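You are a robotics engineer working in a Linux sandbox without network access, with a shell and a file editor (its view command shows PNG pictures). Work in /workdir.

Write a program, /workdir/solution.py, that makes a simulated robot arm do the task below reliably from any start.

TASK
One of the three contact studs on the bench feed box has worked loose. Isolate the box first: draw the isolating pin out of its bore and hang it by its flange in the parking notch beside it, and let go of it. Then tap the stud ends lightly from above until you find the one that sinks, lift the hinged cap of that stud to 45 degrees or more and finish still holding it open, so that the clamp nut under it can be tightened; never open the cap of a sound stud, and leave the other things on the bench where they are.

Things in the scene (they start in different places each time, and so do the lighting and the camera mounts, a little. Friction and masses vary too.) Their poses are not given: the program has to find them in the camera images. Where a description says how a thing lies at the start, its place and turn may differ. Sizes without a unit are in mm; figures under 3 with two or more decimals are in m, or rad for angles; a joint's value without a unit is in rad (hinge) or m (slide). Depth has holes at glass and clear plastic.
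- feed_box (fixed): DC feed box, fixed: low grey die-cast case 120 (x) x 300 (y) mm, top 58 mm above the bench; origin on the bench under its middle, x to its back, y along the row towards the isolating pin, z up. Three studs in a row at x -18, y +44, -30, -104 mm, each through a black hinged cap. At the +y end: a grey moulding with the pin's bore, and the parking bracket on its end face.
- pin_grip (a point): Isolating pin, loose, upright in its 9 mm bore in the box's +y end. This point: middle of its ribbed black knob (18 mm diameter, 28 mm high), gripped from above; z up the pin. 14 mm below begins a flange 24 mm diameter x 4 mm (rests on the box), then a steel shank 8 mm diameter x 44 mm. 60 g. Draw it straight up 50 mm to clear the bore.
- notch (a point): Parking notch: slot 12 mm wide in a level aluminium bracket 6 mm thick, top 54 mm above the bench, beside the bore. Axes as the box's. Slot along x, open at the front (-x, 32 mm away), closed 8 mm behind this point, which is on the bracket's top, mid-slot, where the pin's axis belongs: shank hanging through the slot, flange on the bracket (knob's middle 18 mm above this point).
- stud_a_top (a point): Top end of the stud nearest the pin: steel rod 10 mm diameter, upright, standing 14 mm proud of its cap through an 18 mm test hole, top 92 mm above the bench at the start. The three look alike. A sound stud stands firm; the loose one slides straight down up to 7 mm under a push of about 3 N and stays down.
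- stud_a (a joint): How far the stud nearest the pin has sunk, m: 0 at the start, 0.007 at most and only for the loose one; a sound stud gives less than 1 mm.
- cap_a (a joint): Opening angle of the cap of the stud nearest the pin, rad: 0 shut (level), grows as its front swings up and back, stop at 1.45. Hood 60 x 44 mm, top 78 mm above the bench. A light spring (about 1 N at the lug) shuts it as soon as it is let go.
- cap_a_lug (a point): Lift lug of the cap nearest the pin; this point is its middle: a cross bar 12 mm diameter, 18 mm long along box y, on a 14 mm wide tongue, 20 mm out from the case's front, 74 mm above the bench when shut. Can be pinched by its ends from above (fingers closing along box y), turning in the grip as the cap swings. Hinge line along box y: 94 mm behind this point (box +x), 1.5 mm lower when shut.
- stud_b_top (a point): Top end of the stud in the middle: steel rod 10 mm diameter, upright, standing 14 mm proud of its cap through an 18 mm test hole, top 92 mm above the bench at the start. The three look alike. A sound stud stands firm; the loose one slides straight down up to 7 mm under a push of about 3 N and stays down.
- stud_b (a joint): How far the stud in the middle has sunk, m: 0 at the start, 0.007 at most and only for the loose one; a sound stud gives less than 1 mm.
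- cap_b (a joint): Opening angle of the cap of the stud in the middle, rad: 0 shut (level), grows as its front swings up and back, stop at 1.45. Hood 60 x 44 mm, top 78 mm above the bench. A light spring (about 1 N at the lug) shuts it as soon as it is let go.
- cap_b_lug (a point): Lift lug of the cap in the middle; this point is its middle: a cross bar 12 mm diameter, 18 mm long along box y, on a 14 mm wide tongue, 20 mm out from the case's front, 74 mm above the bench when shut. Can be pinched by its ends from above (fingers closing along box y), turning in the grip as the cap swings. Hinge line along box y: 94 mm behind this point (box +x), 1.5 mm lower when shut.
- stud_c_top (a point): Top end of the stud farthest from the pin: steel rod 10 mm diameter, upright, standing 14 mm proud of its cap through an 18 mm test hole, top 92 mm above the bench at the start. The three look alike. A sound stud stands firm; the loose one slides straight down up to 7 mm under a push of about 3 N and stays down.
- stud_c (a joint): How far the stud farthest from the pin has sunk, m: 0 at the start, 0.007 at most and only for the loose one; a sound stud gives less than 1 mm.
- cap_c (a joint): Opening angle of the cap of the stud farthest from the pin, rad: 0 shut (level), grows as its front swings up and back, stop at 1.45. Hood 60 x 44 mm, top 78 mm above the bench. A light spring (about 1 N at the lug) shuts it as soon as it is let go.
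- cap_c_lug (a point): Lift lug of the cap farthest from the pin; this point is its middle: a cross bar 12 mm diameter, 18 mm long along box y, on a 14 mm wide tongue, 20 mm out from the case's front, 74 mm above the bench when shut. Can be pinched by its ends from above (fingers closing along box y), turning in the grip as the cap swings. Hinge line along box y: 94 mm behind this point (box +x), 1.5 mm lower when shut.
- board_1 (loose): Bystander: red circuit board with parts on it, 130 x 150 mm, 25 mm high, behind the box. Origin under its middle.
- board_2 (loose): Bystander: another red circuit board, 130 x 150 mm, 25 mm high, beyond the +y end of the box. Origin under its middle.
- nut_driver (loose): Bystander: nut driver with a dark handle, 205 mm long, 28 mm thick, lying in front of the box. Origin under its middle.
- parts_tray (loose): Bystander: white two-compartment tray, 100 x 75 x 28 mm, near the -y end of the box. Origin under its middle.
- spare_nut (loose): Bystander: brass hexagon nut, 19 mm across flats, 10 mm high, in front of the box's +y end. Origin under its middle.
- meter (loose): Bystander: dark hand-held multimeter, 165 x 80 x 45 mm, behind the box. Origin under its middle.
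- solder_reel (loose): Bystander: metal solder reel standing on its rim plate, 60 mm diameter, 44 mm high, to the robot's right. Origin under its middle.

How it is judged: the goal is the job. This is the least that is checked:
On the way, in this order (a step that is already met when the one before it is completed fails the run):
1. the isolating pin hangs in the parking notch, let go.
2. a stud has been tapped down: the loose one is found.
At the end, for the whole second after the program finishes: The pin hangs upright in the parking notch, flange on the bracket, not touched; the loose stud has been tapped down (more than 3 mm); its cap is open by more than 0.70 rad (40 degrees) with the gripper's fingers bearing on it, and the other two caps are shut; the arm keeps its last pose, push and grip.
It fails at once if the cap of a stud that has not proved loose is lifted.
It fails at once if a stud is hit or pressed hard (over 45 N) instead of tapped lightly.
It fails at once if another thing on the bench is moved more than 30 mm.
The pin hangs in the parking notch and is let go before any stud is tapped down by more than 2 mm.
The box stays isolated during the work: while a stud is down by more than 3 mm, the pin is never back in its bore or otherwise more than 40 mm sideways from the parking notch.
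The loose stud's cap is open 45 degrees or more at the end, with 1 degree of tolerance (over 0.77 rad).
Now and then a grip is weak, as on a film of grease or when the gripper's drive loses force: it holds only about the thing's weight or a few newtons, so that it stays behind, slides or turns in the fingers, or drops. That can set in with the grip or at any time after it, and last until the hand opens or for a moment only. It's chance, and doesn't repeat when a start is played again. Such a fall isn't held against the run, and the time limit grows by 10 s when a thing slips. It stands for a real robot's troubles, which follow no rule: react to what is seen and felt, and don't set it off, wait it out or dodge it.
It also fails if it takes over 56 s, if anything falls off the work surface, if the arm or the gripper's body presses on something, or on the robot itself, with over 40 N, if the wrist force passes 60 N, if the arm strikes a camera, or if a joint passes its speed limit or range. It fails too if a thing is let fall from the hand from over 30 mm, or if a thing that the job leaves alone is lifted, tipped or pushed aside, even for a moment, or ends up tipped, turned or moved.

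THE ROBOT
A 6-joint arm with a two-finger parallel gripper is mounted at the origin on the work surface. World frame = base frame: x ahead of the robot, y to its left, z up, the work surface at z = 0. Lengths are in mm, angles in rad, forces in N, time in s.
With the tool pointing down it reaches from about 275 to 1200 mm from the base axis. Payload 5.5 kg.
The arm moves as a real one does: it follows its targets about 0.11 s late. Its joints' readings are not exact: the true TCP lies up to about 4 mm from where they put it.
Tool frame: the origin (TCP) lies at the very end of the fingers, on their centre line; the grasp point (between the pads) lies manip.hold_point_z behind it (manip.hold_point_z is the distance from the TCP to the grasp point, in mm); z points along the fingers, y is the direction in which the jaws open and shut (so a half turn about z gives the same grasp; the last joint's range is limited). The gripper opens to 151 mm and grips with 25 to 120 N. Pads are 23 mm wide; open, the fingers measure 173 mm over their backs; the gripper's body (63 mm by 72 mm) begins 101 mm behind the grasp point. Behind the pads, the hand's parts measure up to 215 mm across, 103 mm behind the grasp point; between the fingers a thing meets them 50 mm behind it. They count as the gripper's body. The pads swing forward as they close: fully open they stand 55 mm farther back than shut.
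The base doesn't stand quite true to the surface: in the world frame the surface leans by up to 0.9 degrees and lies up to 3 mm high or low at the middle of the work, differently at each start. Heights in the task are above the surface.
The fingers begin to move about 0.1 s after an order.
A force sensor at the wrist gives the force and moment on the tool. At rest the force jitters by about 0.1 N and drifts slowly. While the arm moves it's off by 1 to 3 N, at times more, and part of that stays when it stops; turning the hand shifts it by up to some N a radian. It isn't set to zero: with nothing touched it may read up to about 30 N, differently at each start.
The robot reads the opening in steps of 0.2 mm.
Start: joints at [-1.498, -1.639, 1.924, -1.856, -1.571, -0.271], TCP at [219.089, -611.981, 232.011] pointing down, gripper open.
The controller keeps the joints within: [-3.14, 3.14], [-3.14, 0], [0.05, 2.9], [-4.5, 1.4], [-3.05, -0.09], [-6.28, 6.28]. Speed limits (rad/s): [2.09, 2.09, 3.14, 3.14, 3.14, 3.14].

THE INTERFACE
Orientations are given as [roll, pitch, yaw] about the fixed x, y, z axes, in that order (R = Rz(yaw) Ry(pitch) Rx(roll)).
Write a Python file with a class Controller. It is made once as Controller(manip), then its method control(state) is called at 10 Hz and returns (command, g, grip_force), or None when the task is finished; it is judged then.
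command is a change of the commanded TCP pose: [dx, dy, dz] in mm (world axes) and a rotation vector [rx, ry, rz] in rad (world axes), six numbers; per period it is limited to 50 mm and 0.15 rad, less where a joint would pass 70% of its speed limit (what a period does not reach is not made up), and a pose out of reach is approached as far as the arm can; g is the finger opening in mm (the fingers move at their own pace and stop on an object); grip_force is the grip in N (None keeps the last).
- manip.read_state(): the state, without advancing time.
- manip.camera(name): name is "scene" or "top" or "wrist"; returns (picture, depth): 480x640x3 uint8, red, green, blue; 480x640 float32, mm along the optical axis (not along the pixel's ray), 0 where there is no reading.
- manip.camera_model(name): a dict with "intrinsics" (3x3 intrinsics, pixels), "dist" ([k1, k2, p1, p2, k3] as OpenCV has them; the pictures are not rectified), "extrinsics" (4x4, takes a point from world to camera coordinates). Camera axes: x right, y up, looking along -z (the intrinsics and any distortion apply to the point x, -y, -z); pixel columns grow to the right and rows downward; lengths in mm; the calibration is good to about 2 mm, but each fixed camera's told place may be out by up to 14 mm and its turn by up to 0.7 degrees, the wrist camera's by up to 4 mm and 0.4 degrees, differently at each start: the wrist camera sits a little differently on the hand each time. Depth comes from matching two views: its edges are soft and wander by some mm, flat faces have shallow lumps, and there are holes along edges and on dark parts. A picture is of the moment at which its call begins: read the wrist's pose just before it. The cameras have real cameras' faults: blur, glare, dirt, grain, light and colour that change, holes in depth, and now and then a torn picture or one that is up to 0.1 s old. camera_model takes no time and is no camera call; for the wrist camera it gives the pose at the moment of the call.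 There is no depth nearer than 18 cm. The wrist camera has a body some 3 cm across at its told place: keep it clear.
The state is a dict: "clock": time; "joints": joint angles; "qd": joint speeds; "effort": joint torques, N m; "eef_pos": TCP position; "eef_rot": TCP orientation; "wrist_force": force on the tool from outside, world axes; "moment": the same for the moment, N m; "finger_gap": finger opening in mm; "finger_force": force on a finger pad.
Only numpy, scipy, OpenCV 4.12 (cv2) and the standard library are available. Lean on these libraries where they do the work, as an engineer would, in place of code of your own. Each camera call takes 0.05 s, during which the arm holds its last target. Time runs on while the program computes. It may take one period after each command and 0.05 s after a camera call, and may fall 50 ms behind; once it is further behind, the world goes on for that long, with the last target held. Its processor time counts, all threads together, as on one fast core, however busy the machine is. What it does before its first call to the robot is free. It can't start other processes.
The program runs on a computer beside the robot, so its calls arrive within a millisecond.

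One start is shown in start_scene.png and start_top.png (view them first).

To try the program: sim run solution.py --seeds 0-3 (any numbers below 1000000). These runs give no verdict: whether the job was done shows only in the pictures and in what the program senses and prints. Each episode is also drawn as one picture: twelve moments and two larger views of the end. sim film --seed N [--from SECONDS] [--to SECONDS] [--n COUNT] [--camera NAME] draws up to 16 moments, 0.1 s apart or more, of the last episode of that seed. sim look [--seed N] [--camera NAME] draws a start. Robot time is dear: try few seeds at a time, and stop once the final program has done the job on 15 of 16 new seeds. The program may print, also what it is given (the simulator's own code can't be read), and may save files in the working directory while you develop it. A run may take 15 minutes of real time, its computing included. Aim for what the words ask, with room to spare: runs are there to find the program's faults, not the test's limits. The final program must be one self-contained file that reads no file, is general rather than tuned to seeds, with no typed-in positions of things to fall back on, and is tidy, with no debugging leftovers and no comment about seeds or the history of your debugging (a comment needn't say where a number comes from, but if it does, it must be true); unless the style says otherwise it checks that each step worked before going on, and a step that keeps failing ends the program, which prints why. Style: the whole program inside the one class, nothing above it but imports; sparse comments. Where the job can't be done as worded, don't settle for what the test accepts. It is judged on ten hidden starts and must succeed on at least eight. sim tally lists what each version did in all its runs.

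View /workdir/start_scene.png

View /workdir/start_top.png

```bash
cd /workdir; ls -la; sim --help; sim run --help; sim look --help; sim film --help; nproc; python3 -c "import matplotlib; print('mpl')"
```

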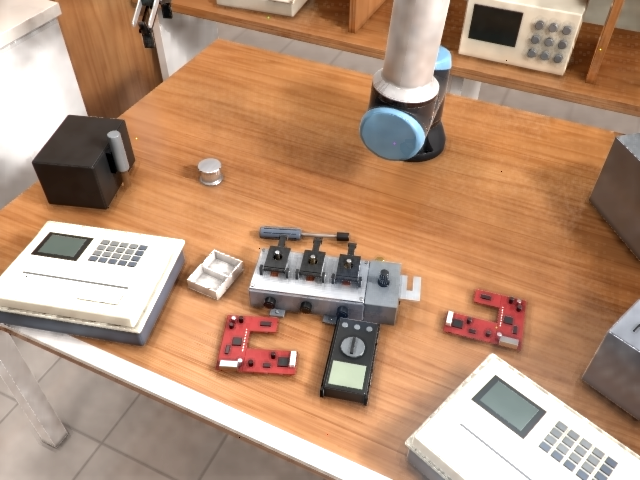

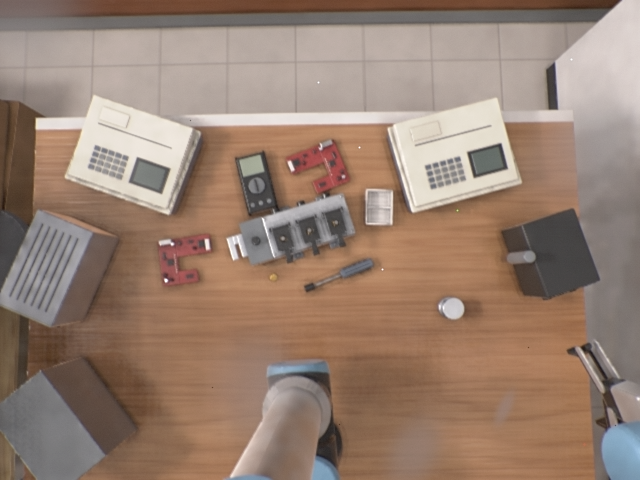

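```text
total 752
drwxr-xr-x  3 agent agent   4096 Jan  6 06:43 .
drwxr-xr-x 23 root  root    4096 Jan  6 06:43 ..
drwxr-xr-x  2 agent agent   4096 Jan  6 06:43 pics
-rw-r--r--  1 agent agent 391961 Jan  1  1970 start_scene.png
-rw-r--r--  1 agent agent 362010 Jan  1  1970 start_top.png
usage: sim [-h] {run,look,film,tally} ...

positional arguments:
  {run,look,film,tally}

options:
  -h, --help            show this help message and exit
usage: sim run [-h] [--seeds SEEDS] [--film] program

positional arguments:
  program

options:
  -h, --help     show this help message and exit
  --seeds SEEDS
  --film
usage: sim look [-h] [--seed SEED] [--camera CAMERA]

options:
  -h, --help       show this help message and exit
  --seed SEED
  --camera CAMERA
usage: sim film [-h] [--seed SEED] [--from START] [--to STOP] [--n N]
                [--camera CAMERA]

options:
  -h, --help       show this help message and exit
  --seed SEED
  --from START
  --to STOP
  --n N
  --camera CAMERA
4
Traceback (most recent call last):
  File "<string>", line 1, in <module>
    import matplotlib; print('mpl')
    ^^^^^^^^^^^^^^^^^
ModuleNotFoundError: No module named 'matplotlib'
```

```bash
cd /workdir; for s in 1 2 3 4 5 6; do sim look --seed $s --camera top; done; sim look --seed 1 --camera wrist; ls pics; python3 -c "import numpy, scipy, cv2; print(numpy.__version__, scipy.__version__, cv2.__version__)"
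```

```text
picture: /workdir/pics/look_1.png
picture: /workdir/pics/look_2.png
picture: /workdir/pics/look_3.png
picture: /workdir/pics/look_4.png
picture: /workdir/pics/look_5.png
picture: /workdir/pics/look_6.png
picture: /workdir/pics/look_7.png
look_1.png
look_2.png
look_3.png
look_4.png
look_5.png
look_6.png
look_7.png
2.3.5 1.16.1 4.12.0
```

```bash
cd /workdir; python3 -c "
import cv2,numpy as np
im=[cv2.imread(f'pics/look_{i}.png') for i in range(1,8)]
print(im[0].shape)
cv2.imwrite('m.png',np.vstack([np.hstack(im[0:3]),np.hstack(im[3:6])]))"
```

View /workdir/m.png

View /workdir/pics/look_7.png

```text
(480, 640, 3)
```

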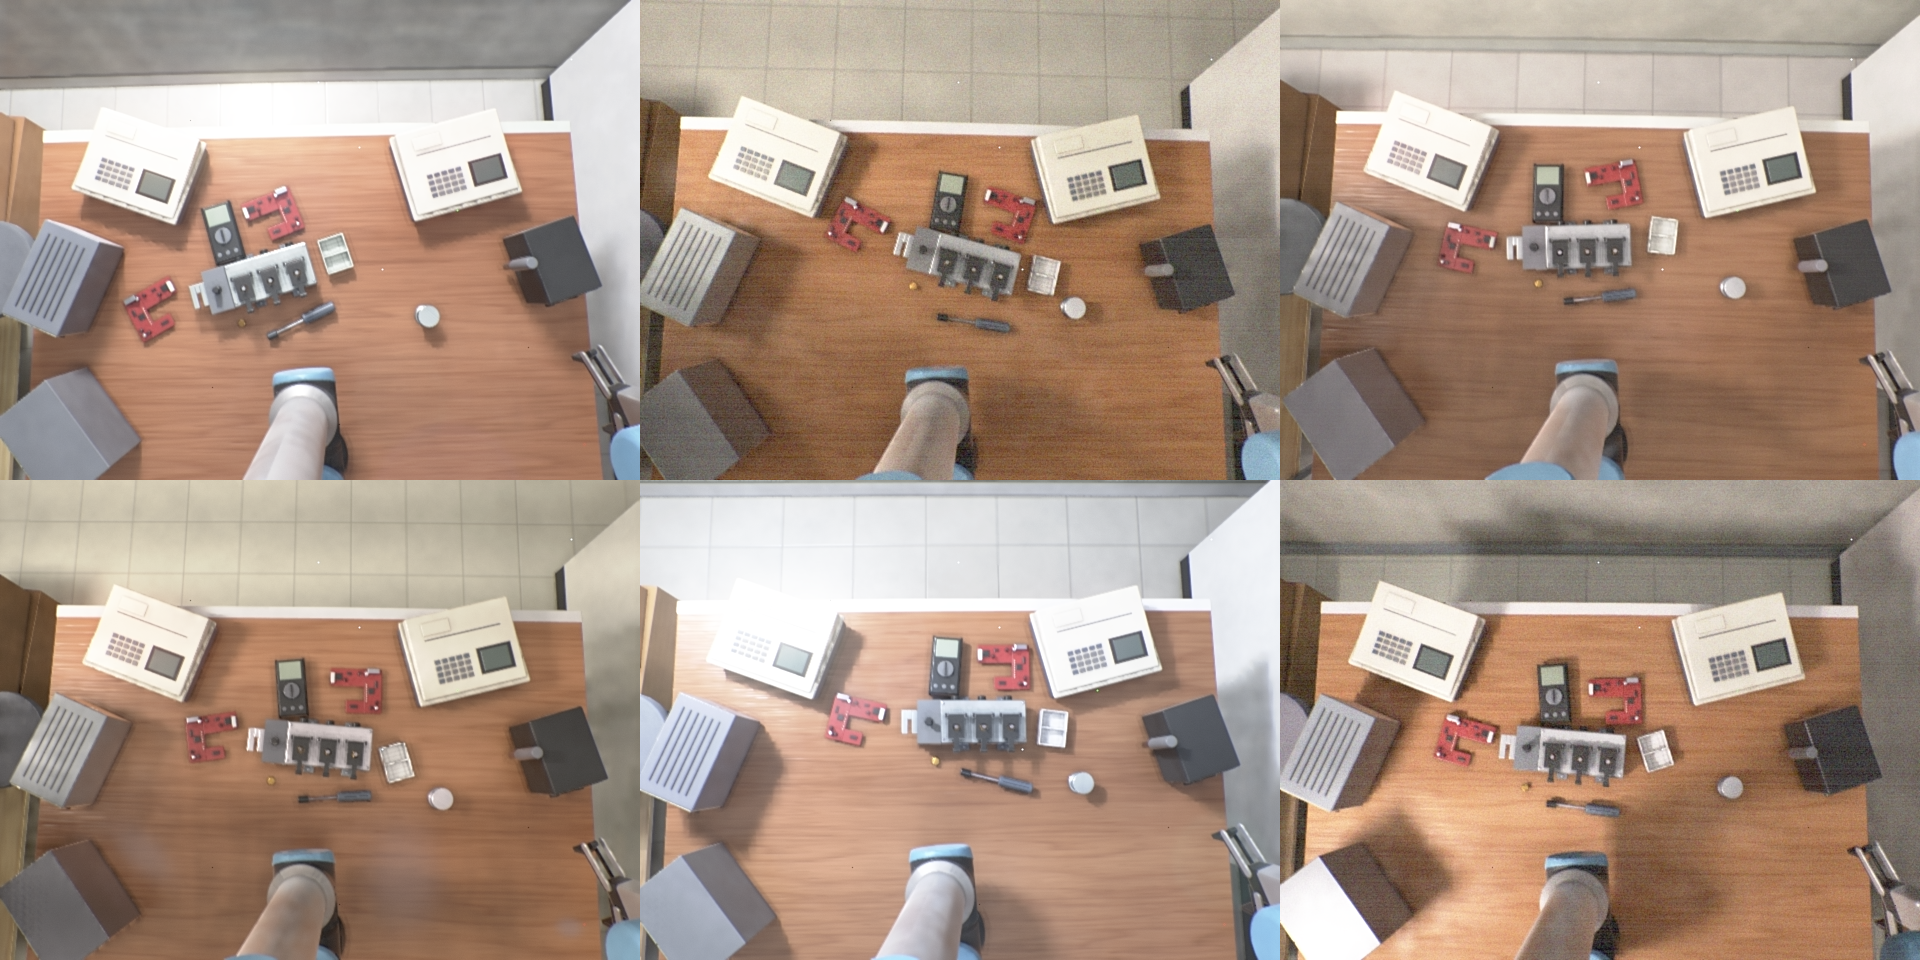

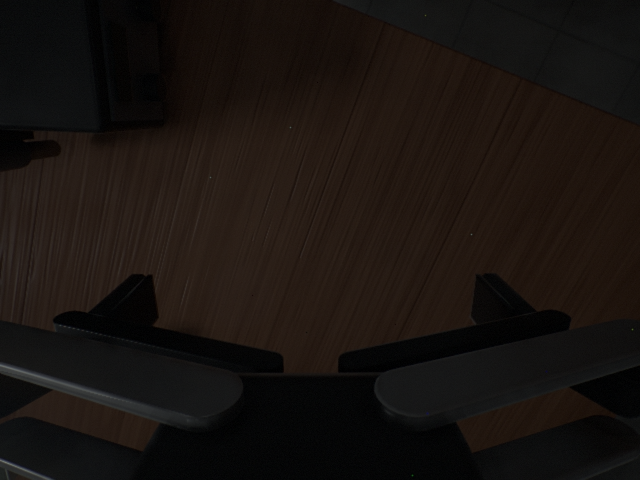

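```bash
cd /workdir; mkdir -p d; cat > probe.py <<'E'
import numpy as np, pickle, time
class Controller:
    def __init__(s, m):
        s.m=m
    def control(s, st):
        np.set_printoptions(precision=3,suppress=True)
        print(st, s.m.hold_point_z, [a for a in dir(s.m) if a[0]!='_'])
        D={}
        for c in ('top','scene','wrist'):
            md=s.m.camera_model(c); print(c,md, np.linalg.inv(md['extrinsics']))
            D[c]=(md,)+tuple(s.m.camera(c))
        D['st']=st
        pickle.dump(D,open('d/p_%d.pkl'%(time.time()*100),'wb'))
        return None
E
sim run probe.py --seeds 1; ls d
```

```text
seed 1: ran (1.45 s)
  peaks (forces smoothed over 0.04 s; joint_speed as a share of its limit): {'wrist_N': 0.04, 'joint_speed': 0.0}
  printed:
    {'clock': 0.0, 'joints': array([-1.498, -1.639,  1.924, -1.856, -1.571, -0.271]), 'qd': array([-0.001,  0.   , -0.002,  0.   ,  0.002,  0.002]), 'effort': array([  0.544, -40.376, -47.182,  -4.56 ,   0.077,   0.029]), 'eef_pos': array([ 219.097, -611.985,  232.002]), 'eef_rot': array([-3.142, -0.   , -1.227]), 'wrist_force': array([ 0.607, -4.221, -1.869]), 'moment': array([0.016, 0.003, 0.009]), 'finger_force': 0.0, 'finger_gap': 150.809} 18.0 ['Unreachable', 'camera', 'camera_model', 'hold_point_z', 'read_state']
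    top {'intrinsics': array([[430.63,   0.  , 314.25],
           [  0.  , 430.56, 244.6 ],
           [  0.  ,   0.  ,   1.  ]]), 'dist': array([-0.05 ,  0.052, -0.   ,  0.001, -0.015]), 'extrinsics': array([[   -0.02 ,    -1.   ,    -0.007,    15.11 ],
           [    0.995,    -0.021,     0.101,  -572.42 ],
           [   -0.101,    -0.005,     0.995, -1183.658],
           [    0.   ,     0.   ,     0.   ,     1.   ]])} [[  -0.02     0.995   -0.101  449.943]
     [  -1.      -0.021   -0.005   -2.717]
     [  -0.007    0.101    0.995 1235.51 ]
     [   0.       0.       0.       1.   ]]
    scene {'intrinsics': array([[606.3,   0. , 316.5],
           [  0. , 606.3, 245. ],
           [  0. ,   0. ,   1. ]]), 'dist': array([0.023, 0.   , 0.   , 0.   , 0.   ]), 'extrinsics': array([[   -0.416,     0.909,     0.014,   232.371],
           [   -0.65 ,    -0.308,     0.695,   328.426],
           [    0.636,     0.28 ,     0.719, -1653.734],
           [    0.   ,     0.   ,     0.   ,     1.   ]])} [[  -0.416   -0.65     0.636 1361.394]
     [   0.909   -0.308    0.28   353.45 ]
     [   0.014    0.695    0.719  958.319]
     [   0.       0.       0.       1.   ]]
    wrist {'intrinsics': array([[391.39,   0.  , 319.61],
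           [  0.  , 390.83, 235.37],
           [  0.  ,   0.  ,   1.  ]]), 'dist': array([-0.055,  0.062,  0.   , -0.   , -0.021]), 'extrinsics': array([[  -0.941,   -0.338,   -0.   ,   -1.16 ],
           [   0.322,   -0.895,   -0.309, -556.619],
           [   0.104,   -0.291,    0.951, -660.535],
           [   0.   ,    0.   ,    0.   ,    1.   ]])} [[  -0.941    0.322    0.104  246.83 ]
     [  -0.338   -0.895   -0.291 -690.697]
     [  -0.      -0.309    0.951  456.229]
     [   0.       0.       0.       1.   ]]
1 run
p_179921793984.pkl
```

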